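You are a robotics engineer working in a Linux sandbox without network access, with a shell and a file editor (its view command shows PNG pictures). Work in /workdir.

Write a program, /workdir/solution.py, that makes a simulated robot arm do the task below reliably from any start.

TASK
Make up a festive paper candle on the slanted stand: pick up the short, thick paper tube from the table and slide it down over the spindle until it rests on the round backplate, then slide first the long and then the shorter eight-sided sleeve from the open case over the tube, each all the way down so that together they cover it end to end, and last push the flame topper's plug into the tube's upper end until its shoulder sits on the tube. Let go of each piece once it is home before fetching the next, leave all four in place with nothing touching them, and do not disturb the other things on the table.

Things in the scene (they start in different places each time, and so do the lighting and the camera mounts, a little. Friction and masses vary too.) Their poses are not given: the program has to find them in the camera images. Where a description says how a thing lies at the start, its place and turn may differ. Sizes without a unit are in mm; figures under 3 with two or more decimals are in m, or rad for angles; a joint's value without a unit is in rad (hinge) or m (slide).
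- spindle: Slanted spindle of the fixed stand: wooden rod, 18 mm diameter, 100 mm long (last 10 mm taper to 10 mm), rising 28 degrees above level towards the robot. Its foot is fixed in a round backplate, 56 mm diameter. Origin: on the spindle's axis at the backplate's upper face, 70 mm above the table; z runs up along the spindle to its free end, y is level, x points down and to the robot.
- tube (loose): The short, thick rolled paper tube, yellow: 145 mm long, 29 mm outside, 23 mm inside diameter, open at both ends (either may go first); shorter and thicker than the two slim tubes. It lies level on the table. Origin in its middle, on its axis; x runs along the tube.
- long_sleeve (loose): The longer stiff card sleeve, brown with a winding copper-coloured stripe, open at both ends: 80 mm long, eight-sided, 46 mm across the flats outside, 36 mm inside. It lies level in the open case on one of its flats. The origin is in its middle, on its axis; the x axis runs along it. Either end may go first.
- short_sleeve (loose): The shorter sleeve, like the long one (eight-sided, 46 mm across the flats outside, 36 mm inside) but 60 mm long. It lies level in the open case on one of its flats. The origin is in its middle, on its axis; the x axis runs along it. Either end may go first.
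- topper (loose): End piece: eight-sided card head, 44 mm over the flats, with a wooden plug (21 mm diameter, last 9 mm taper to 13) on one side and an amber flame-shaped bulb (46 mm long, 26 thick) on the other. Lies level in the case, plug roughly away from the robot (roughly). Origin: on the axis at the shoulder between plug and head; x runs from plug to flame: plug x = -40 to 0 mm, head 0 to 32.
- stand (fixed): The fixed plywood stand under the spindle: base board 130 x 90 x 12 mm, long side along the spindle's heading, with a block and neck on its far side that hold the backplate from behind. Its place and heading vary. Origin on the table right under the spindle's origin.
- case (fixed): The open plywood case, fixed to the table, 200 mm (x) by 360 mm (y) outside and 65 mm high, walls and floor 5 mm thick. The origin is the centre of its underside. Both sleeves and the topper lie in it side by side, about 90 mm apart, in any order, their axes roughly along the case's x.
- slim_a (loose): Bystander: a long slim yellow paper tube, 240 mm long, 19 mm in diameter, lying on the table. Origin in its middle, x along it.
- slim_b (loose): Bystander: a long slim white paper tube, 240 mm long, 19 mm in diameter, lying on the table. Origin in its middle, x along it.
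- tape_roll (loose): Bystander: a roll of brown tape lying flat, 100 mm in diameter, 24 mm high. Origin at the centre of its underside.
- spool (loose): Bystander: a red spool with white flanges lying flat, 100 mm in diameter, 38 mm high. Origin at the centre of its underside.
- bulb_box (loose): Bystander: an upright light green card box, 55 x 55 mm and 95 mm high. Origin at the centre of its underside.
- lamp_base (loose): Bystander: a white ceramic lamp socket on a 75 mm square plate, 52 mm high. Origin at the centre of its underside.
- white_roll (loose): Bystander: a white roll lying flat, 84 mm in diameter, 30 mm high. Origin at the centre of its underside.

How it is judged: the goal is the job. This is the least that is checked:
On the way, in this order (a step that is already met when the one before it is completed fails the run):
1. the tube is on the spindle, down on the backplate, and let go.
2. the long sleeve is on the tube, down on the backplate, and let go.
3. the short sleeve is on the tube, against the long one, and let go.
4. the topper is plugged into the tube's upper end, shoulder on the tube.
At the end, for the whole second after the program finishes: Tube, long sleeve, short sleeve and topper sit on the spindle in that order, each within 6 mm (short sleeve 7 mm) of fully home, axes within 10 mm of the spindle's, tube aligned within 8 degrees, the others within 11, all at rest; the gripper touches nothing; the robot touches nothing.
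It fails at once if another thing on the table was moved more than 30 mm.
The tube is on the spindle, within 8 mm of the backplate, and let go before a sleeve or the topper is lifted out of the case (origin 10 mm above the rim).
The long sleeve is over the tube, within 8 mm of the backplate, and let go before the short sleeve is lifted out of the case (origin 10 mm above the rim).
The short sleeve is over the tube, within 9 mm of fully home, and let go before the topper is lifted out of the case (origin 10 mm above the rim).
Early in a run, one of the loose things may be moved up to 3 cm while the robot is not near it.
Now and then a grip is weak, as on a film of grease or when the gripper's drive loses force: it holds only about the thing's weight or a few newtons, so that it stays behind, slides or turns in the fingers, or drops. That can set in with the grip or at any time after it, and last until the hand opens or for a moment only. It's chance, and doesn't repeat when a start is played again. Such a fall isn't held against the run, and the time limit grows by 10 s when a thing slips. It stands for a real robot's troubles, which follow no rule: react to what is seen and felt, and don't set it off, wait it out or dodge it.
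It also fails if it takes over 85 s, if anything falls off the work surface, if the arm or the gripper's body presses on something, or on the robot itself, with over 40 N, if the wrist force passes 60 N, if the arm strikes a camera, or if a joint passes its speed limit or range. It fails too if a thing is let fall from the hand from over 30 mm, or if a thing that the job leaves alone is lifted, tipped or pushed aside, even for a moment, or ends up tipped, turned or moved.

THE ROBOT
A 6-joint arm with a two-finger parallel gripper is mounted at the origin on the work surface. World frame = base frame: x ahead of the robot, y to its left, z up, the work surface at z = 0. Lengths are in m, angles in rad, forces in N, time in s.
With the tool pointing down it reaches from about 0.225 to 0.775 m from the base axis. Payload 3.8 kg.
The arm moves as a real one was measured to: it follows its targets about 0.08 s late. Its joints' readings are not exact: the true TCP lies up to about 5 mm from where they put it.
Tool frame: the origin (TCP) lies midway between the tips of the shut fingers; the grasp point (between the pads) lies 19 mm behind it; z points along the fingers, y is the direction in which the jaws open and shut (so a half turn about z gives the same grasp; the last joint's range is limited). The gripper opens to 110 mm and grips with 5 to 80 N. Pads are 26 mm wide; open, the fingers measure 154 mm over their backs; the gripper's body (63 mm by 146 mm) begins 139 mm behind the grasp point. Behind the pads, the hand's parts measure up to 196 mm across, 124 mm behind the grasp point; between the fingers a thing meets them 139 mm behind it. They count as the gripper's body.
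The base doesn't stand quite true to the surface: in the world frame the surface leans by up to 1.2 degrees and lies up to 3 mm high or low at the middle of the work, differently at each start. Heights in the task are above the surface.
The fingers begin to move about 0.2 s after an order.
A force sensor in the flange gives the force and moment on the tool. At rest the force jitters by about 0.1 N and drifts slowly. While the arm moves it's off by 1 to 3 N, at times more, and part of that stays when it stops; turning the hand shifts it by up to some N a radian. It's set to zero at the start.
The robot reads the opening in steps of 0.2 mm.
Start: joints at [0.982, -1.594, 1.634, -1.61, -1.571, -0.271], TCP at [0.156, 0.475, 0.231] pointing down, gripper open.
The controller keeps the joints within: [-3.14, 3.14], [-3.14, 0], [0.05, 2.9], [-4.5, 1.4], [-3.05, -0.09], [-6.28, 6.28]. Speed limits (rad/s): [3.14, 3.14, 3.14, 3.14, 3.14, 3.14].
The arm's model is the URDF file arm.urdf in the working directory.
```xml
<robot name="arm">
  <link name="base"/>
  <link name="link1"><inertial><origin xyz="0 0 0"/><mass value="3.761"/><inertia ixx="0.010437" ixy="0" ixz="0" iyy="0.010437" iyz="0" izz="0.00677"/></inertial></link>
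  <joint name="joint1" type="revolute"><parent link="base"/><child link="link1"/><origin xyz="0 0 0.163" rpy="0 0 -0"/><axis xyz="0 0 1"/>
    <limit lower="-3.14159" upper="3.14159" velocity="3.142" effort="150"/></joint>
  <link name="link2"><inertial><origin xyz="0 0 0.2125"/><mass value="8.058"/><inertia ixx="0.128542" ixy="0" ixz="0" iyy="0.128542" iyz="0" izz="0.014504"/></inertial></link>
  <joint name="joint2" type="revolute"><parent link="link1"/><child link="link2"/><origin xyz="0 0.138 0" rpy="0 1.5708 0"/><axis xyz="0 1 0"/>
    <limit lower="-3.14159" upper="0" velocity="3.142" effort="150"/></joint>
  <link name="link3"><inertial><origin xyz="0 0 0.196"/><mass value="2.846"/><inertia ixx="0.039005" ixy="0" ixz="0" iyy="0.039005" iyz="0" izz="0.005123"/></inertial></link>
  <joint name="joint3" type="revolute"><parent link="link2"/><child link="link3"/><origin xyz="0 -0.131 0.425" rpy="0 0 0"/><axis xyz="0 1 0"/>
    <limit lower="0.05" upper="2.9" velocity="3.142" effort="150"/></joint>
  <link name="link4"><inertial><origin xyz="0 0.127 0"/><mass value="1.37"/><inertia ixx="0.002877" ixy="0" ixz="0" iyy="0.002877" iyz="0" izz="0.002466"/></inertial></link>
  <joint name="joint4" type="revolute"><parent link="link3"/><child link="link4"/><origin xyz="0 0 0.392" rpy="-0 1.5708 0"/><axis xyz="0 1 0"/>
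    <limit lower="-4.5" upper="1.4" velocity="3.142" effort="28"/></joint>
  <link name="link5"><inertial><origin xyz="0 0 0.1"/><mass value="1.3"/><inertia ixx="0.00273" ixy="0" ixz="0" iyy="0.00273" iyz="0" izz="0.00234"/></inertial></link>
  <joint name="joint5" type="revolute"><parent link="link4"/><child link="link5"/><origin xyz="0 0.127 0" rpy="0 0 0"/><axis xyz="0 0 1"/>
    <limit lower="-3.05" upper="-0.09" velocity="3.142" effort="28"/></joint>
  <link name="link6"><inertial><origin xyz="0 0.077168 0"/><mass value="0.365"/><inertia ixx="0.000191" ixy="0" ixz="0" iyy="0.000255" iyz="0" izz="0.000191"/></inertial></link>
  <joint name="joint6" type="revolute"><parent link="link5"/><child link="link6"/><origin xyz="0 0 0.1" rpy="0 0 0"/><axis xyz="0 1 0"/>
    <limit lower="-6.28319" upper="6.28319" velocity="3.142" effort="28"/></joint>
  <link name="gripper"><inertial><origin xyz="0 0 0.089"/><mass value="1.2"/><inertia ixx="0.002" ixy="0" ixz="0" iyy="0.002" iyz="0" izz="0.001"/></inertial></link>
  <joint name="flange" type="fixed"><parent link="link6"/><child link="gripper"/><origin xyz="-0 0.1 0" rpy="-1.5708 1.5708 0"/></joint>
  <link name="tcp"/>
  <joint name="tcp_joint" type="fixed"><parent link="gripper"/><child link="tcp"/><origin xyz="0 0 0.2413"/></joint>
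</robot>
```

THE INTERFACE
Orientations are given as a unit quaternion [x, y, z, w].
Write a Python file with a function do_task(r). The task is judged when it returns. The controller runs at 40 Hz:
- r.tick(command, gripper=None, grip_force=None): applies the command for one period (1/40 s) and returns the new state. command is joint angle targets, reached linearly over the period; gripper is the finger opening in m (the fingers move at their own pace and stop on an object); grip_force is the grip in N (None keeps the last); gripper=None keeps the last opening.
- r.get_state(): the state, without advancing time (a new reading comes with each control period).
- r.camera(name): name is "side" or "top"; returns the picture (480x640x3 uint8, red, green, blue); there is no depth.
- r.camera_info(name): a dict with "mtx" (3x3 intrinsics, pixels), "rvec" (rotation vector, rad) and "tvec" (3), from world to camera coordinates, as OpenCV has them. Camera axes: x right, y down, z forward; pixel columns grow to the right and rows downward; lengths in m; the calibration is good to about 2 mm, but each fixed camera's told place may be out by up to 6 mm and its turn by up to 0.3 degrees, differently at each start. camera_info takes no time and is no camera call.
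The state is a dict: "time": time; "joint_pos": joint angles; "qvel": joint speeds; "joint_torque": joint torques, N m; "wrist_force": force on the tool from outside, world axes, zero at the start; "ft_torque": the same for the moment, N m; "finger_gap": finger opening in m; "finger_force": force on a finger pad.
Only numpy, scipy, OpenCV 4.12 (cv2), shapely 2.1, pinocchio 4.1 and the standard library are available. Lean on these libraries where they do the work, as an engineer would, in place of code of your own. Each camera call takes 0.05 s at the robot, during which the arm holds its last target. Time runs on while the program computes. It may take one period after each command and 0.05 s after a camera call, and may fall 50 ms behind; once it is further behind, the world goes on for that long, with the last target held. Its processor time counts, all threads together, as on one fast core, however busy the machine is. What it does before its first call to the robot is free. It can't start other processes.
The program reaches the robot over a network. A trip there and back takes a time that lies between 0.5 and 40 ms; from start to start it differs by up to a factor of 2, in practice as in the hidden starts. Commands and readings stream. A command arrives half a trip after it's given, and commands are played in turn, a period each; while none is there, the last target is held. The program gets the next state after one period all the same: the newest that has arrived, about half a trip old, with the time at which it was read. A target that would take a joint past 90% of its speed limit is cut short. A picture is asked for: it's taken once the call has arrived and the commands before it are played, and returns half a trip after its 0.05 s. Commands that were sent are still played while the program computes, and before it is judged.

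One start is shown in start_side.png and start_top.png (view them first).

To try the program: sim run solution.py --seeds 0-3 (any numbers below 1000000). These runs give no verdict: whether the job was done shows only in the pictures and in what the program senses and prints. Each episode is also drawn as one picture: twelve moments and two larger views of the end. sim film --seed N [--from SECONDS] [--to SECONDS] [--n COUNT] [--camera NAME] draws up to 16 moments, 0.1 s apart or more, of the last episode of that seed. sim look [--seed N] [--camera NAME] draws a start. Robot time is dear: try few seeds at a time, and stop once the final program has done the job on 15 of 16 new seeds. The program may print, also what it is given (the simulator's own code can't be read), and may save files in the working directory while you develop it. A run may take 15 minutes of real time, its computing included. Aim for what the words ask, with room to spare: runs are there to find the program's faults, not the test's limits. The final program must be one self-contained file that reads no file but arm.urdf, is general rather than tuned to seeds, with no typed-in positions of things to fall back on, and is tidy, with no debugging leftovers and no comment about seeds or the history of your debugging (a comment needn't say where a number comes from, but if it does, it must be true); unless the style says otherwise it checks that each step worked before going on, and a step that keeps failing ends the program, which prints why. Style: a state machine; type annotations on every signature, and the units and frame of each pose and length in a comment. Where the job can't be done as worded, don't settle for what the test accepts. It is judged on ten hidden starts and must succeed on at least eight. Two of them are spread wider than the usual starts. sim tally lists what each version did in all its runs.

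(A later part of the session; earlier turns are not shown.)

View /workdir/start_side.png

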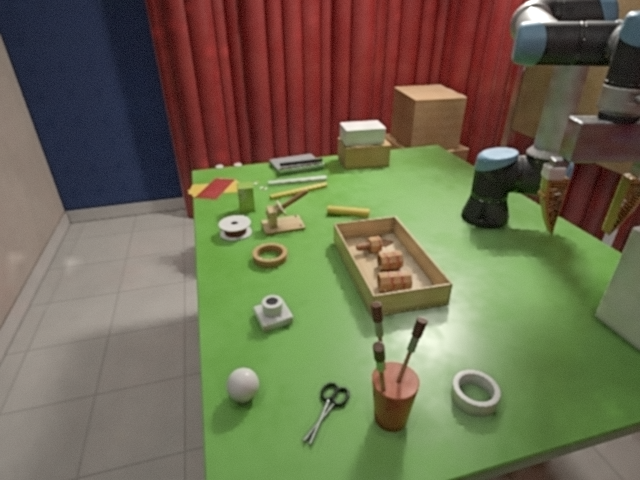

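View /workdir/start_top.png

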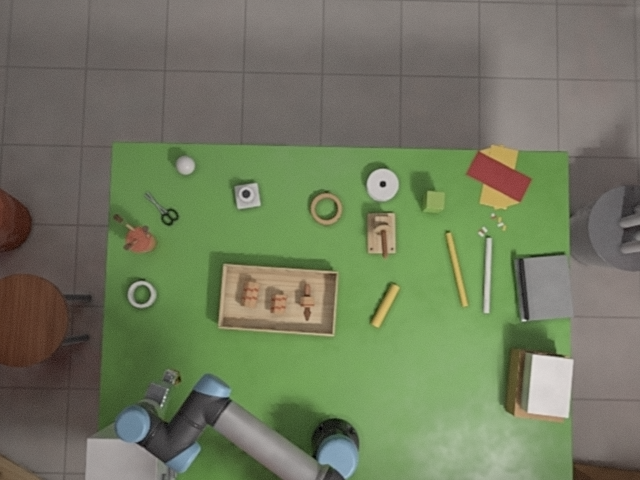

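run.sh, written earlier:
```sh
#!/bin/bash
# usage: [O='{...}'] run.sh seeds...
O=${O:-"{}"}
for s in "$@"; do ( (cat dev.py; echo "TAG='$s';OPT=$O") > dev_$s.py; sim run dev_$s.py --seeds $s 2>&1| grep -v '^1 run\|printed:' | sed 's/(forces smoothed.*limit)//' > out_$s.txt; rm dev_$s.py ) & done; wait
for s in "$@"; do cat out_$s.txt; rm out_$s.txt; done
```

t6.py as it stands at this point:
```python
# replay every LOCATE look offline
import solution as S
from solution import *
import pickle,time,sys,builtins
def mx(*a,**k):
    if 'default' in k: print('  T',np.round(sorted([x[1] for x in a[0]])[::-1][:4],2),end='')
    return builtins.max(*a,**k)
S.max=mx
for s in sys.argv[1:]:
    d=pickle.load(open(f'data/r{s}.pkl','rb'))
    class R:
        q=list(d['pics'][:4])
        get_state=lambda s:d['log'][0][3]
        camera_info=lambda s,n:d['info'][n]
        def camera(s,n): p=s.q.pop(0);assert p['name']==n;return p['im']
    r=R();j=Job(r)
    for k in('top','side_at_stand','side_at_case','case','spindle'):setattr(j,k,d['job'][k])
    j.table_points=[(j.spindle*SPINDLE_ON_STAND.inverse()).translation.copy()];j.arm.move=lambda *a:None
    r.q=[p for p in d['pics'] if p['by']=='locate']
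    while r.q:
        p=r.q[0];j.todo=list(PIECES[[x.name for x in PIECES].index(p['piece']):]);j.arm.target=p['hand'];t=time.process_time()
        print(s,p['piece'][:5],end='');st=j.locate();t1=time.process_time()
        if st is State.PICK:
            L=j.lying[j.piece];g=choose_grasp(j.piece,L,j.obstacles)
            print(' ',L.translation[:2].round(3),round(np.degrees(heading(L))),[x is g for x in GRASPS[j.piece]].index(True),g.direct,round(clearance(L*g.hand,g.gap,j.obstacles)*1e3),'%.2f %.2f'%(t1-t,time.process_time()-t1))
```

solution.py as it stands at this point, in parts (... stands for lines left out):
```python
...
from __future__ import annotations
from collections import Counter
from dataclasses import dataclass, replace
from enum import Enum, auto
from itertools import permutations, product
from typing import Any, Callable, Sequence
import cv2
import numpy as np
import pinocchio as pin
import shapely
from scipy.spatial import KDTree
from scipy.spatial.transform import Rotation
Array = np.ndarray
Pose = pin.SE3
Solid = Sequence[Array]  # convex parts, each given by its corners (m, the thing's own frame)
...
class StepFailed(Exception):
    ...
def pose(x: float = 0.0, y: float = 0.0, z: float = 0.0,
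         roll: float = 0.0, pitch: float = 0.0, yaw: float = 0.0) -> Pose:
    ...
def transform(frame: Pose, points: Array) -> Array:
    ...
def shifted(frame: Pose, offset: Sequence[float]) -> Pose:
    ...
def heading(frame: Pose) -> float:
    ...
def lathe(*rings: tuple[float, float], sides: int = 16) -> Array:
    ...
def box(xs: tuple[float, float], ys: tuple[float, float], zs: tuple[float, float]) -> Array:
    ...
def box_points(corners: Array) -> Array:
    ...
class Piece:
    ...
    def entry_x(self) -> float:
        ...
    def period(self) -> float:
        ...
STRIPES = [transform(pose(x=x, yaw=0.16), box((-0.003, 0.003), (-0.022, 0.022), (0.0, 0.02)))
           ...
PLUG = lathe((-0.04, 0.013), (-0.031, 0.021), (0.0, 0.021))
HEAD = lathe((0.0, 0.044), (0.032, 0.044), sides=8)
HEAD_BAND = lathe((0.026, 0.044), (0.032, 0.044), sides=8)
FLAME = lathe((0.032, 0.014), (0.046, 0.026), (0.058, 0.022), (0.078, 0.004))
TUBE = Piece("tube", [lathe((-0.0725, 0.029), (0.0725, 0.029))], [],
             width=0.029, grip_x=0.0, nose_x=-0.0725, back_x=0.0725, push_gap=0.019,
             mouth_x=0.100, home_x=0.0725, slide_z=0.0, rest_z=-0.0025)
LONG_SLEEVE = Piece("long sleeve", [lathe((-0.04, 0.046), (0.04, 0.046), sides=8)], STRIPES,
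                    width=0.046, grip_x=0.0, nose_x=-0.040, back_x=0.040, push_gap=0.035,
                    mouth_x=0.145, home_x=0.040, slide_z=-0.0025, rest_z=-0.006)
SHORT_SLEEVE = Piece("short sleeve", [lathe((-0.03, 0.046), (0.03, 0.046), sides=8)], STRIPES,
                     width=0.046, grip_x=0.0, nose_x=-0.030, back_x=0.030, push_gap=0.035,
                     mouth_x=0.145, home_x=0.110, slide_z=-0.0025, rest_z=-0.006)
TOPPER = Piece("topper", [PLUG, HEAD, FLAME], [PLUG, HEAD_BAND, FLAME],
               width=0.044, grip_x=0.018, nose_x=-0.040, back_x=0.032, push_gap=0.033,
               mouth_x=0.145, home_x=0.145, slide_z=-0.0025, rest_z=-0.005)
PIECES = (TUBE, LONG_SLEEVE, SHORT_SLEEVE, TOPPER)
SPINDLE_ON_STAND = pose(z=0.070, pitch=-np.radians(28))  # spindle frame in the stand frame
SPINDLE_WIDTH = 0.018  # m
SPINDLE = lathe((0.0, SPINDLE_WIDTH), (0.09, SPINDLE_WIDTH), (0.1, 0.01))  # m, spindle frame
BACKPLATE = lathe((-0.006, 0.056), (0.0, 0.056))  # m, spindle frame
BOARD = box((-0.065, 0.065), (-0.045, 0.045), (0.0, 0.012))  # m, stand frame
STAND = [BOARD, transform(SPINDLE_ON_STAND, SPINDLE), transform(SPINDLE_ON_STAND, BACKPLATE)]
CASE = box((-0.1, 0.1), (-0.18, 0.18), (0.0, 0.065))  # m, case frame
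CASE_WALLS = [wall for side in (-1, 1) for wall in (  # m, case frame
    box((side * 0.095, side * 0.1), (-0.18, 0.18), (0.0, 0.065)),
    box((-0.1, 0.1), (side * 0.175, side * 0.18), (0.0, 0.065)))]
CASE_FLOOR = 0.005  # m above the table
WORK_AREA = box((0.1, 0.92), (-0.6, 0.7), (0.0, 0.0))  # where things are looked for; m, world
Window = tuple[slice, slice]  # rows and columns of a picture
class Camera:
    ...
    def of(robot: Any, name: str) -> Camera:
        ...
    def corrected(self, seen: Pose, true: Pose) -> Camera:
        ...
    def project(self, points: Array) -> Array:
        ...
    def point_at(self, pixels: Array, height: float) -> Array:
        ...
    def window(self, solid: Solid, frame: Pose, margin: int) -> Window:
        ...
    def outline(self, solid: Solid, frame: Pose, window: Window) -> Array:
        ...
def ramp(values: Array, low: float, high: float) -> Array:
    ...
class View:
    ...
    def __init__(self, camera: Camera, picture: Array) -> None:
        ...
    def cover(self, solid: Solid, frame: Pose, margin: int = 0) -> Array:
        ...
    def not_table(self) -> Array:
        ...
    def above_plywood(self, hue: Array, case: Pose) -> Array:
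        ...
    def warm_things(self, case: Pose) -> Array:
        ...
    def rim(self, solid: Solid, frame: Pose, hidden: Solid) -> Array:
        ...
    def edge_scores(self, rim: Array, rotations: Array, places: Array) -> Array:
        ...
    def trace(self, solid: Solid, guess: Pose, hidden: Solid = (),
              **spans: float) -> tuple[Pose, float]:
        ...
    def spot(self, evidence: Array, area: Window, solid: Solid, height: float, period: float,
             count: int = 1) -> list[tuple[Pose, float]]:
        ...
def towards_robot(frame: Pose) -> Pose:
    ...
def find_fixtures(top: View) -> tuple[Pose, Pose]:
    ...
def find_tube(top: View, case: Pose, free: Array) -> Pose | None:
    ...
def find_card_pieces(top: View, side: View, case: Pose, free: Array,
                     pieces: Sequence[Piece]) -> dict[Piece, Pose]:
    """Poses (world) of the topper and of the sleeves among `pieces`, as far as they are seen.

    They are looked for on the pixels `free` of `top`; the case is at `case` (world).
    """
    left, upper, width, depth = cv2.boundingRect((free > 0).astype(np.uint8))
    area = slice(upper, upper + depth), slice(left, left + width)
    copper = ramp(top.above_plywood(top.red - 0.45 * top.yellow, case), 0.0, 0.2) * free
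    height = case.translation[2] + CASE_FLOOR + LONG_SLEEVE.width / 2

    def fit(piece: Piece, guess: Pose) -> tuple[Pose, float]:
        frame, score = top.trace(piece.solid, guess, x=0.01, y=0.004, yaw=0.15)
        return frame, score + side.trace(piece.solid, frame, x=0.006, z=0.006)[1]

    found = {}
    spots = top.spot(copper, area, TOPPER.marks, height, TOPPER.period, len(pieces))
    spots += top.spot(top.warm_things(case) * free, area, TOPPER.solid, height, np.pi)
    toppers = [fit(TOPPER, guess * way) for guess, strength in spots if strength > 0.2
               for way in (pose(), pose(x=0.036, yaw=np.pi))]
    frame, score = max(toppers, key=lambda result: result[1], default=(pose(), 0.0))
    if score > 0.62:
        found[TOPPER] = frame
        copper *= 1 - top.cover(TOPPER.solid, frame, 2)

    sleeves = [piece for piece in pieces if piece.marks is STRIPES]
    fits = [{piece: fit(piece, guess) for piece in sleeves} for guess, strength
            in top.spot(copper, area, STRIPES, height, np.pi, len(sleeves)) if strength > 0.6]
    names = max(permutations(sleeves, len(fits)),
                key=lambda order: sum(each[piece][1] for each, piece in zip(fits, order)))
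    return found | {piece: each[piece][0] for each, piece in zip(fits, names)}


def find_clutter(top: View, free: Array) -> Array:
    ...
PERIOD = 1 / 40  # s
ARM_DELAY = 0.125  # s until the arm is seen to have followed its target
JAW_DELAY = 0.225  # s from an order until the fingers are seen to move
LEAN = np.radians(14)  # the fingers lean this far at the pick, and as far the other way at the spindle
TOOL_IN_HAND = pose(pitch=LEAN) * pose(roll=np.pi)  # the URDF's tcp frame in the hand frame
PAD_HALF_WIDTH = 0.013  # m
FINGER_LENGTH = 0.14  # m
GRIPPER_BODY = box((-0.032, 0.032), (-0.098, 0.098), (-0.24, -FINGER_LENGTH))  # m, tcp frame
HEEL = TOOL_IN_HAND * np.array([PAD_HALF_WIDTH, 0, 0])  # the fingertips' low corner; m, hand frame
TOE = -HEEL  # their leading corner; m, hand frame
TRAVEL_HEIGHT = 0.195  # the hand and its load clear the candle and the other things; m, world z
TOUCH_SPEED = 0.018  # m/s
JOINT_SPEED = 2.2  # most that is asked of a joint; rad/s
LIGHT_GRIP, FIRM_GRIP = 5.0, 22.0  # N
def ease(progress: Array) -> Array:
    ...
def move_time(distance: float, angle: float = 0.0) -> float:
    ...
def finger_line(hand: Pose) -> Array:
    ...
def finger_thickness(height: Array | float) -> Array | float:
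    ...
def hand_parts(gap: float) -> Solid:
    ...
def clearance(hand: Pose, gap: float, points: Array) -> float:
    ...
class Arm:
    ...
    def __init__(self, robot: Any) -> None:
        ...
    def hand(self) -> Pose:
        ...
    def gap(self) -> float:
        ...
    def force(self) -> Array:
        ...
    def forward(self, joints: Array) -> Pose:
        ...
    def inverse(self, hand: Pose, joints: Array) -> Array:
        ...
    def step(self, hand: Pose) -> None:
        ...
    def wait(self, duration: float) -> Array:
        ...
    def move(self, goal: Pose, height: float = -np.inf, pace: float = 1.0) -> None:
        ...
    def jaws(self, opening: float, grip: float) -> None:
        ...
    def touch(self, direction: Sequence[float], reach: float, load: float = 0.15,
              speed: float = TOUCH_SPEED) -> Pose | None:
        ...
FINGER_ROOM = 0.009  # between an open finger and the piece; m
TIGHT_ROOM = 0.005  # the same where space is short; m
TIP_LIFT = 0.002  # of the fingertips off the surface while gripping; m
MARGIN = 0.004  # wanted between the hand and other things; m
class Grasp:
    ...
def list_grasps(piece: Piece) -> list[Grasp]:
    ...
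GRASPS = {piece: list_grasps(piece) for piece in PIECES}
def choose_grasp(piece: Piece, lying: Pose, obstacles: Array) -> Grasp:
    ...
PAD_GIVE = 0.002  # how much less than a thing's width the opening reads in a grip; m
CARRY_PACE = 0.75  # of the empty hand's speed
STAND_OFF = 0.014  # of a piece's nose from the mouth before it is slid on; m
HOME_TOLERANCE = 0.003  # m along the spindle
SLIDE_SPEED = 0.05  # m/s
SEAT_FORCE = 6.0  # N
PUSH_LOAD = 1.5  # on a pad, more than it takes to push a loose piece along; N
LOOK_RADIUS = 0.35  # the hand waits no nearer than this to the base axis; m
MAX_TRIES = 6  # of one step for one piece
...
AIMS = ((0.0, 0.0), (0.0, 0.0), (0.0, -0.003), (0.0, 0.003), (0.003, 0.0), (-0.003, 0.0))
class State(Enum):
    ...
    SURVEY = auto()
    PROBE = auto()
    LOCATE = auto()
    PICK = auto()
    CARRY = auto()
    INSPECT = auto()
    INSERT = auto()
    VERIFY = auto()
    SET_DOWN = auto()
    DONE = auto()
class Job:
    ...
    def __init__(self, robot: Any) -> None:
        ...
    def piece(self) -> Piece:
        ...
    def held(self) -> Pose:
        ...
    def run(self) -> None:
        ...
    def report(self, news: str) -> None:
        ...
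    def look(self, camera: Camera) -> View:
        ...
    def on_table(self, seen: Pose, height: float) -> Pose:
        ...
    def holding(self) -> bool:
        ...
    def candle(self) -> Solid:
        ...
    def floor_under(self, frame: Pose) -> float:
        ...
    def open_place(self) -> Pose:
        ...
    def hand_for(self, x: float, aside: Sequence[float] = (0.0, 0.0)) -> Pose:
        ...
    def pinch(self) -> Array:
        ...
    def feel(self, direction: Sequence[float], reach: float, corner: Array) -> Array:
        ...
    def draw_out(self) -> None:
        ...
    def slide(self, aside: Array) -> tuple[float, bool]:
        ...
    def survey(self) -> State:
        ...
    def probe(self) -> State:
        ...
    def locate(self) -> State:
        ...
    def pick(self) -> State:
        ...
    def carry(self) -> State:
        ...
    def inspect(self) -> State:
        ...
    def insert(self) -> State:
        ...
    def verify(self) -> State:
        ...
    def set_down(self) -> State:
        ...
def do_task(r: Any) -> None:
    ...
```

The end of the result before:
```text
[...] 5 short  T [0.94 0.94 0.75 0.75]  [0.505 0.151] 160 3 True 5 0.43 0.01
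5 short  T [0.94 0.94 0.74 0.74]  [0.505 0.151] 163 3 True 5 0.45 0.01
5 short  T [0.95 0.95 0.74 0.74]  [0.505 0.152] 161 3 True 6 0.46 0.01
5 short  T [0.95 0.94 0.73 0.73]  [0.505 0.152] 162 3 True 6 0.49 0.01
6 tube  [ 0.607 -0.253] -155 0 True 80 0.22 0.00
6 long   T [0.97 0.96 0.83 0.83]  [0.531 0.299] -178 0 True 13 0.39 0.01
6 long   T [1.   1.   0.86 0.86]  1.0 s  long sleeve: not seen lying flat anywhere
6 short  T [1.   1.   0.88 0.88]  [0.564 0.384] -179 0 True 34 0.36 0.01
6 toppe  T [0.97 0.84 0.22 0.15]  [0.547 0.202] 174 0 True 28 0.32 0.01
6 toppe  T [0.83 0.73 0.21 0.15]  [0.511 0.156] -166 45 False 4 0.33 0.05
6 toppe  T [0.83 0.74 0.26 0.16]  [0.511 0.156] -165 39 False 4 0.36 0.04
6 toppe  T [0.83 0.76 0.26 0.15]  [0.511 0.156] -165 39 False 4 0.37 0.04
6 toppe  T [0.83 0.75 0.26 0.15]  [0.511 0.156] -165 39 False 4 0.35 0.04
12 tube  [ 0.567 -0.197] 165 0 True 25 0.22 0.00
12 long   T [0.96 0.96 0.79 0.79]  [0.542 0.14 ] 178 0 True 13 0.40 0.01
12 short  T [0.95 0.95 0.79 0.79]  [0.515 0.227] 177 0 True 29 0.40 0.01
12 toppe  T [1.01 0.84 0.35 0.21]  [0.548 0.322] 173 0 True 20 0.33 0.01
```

```bash
cd /workdir; cat > t7.py <<'E'
import solution as S,numpy as np,cv2
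sp=S.View.spot;n=[0]
def spot(self,ev,area,solid,*a):
    o=sp(self,ev,area,solid,*a)
    if solid is S.STRIPES:
        o2=sp(self,ev,area,solid,a[0],a[1],3);print([(f.translation[:2].round(2).tolist(),round(s,2)) for f,s in o2],end='');n[0]+=1
        if n[0]==2: cv2.imwrite('z1.png',cv2.resize((ev*255).astype(np.uint8)[180:400,150:450],None,fx=3,fy=3))
    return o
S.View.spot=spot
exec(open('t6.py').read().replace('def camera(s,n)','def camera(s,n)'))
E
python3 t7.py 6 | head -4
```

View /workdir/z1.png

```text
6 tube  [ 0.607 -0.253] -155 0 True 80 0.32 0.00
6 long   T [0.97 0.96 0.83 0.83][([0.53, 0.3], 0.97), ([0.57, 0.38], 0.95), ([0.6, 0.36], 0.19)]  [0.531 0.299] -178 0 True 13 0.60 0.01
6 long   T [1.   1.   0.86 0.86][([0.57, 0.38], 0.96), ([0.46, 0.03], 0.54), ([0.53, 0.4], 0.18)]  1.0 s  long sleeve: not seen lying flat anywhere
6 short  T [1.   1.   0.88 0.88][([0.57, 0.38], 0.94), ([0.6, 0.36], 0.17), ([0.53, 0.4], 0.17)]  [0.564 0.384] -179 0 True 34 0.68 0.01
```

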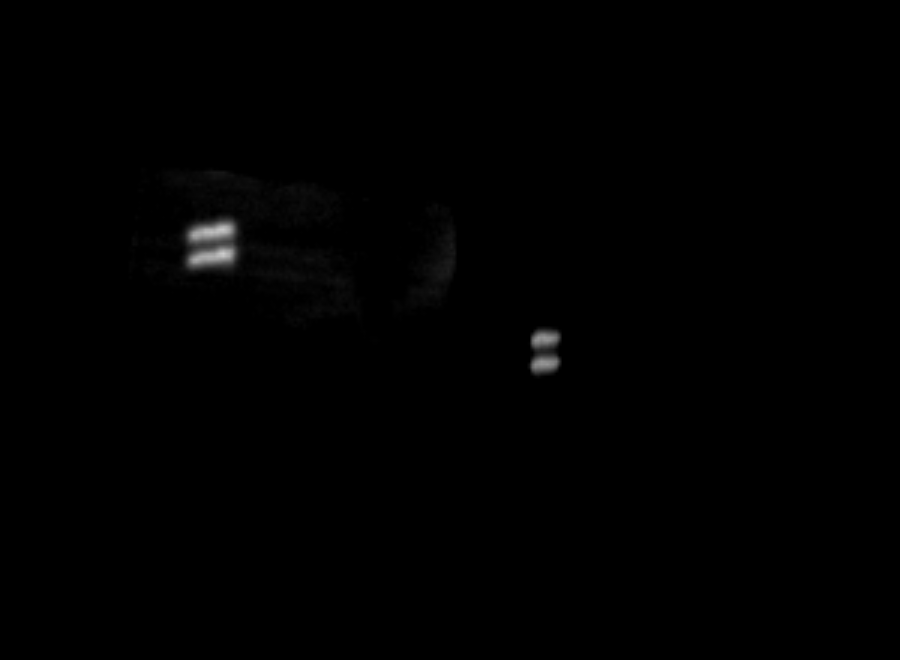

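```bash
cd /workdir; python3 - <<'E'
s=open('solution.py').read()
def rep(a,b):
    global s
    assert a in s,a; s=s.replace(a,b)
rep("len(sleeves)) if strength > 0.6]\n","len(sleeves)) if strength > 0.3]\n    fits = [each for each in fits if max(score for _, score in each.values()) > 0.45]\n")
rep("guess, x=0.01, y=0.004, yaw=0.15)","guess, x=0.01, y=0.004, yaw=0.2)")
open('solution.py','w').write(s)
E
OMP_NUM_THREADS=1 python3 t6.py 6 | head -3
(O="{('carry','short sleeve'):(.5,.4,.003),('carry','topper'):(1.9,.4,.003)}" ./run.sh 5 > o1.txt &
O="{('carry','topper'):(.5,.4,.003)}" ./run.sh 6 > o2.txt &
O="{('carry','short sleeve'):(1.0,.4,.003),('carry','topper'):(1.1,.4,.003)}" ./run.sh 9 > o3.txt &
O="{('carry','long sleeve'):(.6,.4,.003),('carry','tube'):(.6,.4,.003)}" ./run.sh 14 > o4.txt & wait); cat o?.txt | grep -v 'seen \[\|slide'
```

```text
6 tube  [ 0.607 -0.253] -155 0 True 80 0.33 0.00
6 long   T [0.97 0.96 0.83 0.83]  [0.531 0.299] -178 0 True 13 0.62 0.01
6 long   T [1.   1.   0.86 0.86]  [0.455 0.028] 179 0 True 36 0.69 0.01
seed 5: ran (86.21 s, 2.77 s of it while the program computed)
  peaks : {'wrist_N': 20.63, 'joint_speed': 0.64}
       0.0 probe tube [-2.2  0.4  2.6] [-0.   0.7  0.4]
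       10.6 pick tube [ 0.42  -0.207  0.011] 175  room=142 z=-3.9 gap=25.7
     21.6 s  tube: felt -0.6 mm from home
       22.7 pick long sleeve [0.537 0.187 0.031] 175  room=14 z=3.3 gap=44.3
     34.7 s  long sleeve: felt -0.4 mm from home
       35.9 pick short sleeve [0.546 0.278 0.033] -172  room=17 z=5.0 gap=44.5
     40.9 s  short sleeve: slipped out of the fingers
       38.8 carry short sleeve WEAK 0.0
       42.0 pick short sleeve [0.547 0.257 0.033] -171  room=38 z=5.0 gap=44.3
     53.9 s  short sleeve: felt -0.4 mm from home
       55.1 pick topper [0.562 0.366 0.034] 172  room=23 z=7.0 gap=42.2
     60.2 s  topper: has shifted in the fingers
       60.2 set_down topper 
       64.3 pick topper [ 0.304 -0.01   0.021] 160 ('[ 18.1  -0.  -19.9] [ -0.  -14.3   0. ]', 0.062, False) room=18 z=7.0 gap=42.0 F=25
       68.8 set_down topper 
       73.4 pick topper [ 0.379 -0.037  0.02 ] 174  room=90 z=7.0 gap=42.0
     84.3 s  topper: felt -0.2 mm from home
    DONE
seed 5 drawn, picture: /workdir/pics/film_36_5.png
seed 6: ran (73.43 s, 1.88 s of it while the program computed)
  peaks : {'wrist_N': 13.33, 'joint_speed': 0.61}
       0.0 probe tube [ 1.5 -3.2  4.8] [-0.  -0.3  0. ]
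       10.3 pick tube [ 0.607 -0.253  0.019] -155  room=78 z=4.3 gap=25.7
     21.4 s  tube: felt -0.5 mm from home
       22.4 pick long sleeve [0.532 0.299 0.035] -179  room=13 z=6.9 gap=44.3
     34.3 s  long sleeve: felt -0.5 mm from home
       35.5 pick short sleeve [0.564 0.384 0.035] 180  room=35 z=7.0 gap=44.3
     45.9 s  short sleeve: felt -0.5 mm from home
       46.8 pick topper [0.547 0.202 0.033] 174  room=28 z=6.0 gap=42.0
     51.5 s  topper: slipped out of the fingers
       49.6 carry topper WEAK 0.0
       52.4 pick topper [0.508 0.167 0.033] -156 ('[-24.2  -0.  -16.9] [ 0. -0.  0.]', 0.039, False) room=5 z=6.0 gap=18.3
       56.5 set_down topper 
       61.2 pick topper [ 0.38  -0.037  0.029] 175  room=96 z=6.0 gap=42.0
     71.5 s  topper: felt -0.3 mm from home
    DONE
seed 6 drawn, picture: /workdir/pics/film_33_6.png
seed 9: ran (79.31 s, 3.34 s of it while the program computed)
  peaks : {'wrist_N': 10.43, 'joint_speed': 0.64}
       0.0 probe tube [ 6.9  0.1 -1.3] [ 0.  -0.4 -0. ]
       10.0 pick tube [ 0.615 -0.209  0.019] -163  room=62 z=4.2 gap=25.7
     20.7 s  tube: felt -0.5 mm from home
       21.8 pick long sleeve [0.57  0.406 0.029] -180  room=17 z=0.7 gap=44.8
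     34.2 s  long sleeve: felt -0.2 mm from home
       35.4 pick short sleeve [0.548 0.312 0.029] -168  room=20 z=1.1 gap=44.2
     40.5 s  short sleeve: slipped out of the fingers
       38.3 carry short sleeve WEAK 0.0
     46.6 s  short sleeve: the grip missed
       41.6 pick short sleeve [0.376 0.036 0.027] -92  room=56 z=1.1 gap=63.7
     54.0 s  short sleeve: the grip missed
       48.9 pick short sleeve [0.374 0.036 0.027] -94  room=59 z=1.1 gap=63.7
     61.3 s  short sleeve: the grip missed
       56.2 pick short sleeve [0.374 0.036 0.027] -94  room=59 z=1.1 gap=63.7
     69.4 s  short sleeve: the grip missed
       63.5 pick short sleeve [0.382 0.037 0.027] -95 ('[  0.   -4.5 -17.9] [ 0. -0. 90.]', 0.078, False) room=19 z=1.1 gap=77.7
     77.5 s  short sleeve: the grip missed
       72.6 pick short sleeve [0.374 0.037 0.027] -93  room=59 z=1.1 gap=63.7
    Stopped: the short sleeve is not home after 6 tries at LOCATE
seed 9 drawn, picture: /workdir/pics/film_35_9.png
seed 14: ran (74.74 s, 2.17 s of it while the program computed)
  peaks : {'wrist_N': 14.31, 'joint_speed': 0.61}
       0.0 probe tube [-0.3  3.2  2.3] [ 0.   1.1 -0.1] F=17
       9.9 pick tube [ 0.629 -0.154  0.019] -147  room=43 z=4.8 gap=25.7
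     14.6 s  tube: slipped out of the fingers
       12.4 carry tube WEAK 0.0
     15.5 s  tube: not seen lying flat anywhere
       17.1 pick tube [ 0.51  -0.068  0.017] -159  room=17 z=4.8 gap=25.7
     29.6 s  tube: felt -0.4 mm from home
       30.7 pick long sleeve [0.483 0.293 0.027] 179  room=17 z=-0.7 gap=44.2
     35.7 s  long sleeve: slipped out of the fingers
       33.5 carry long sleeve WEAK 0.0
       36.7 pick long sleeve [0.483 0.292 0.027] 177  room=17 z=-0.7 gap=44.2
     50.0 s  long sleeve: felt -1.1 mm from home
       51.3 pick short sleeve [0.469 0.474 0.026] -171  room=15 z=-1.7 gap=44.2
     61.9 s  short sleeve: felt -1.0 mm from home
       63.0 pick topper [0.476 0.384 0.026] -176  room=53 z=-1.5 gap=42.0
     72.8 s  topper: felt -0.6 mm from home
    DONE
seed 14 drawn, picture: /workdir/pics/film_34_14.png
```

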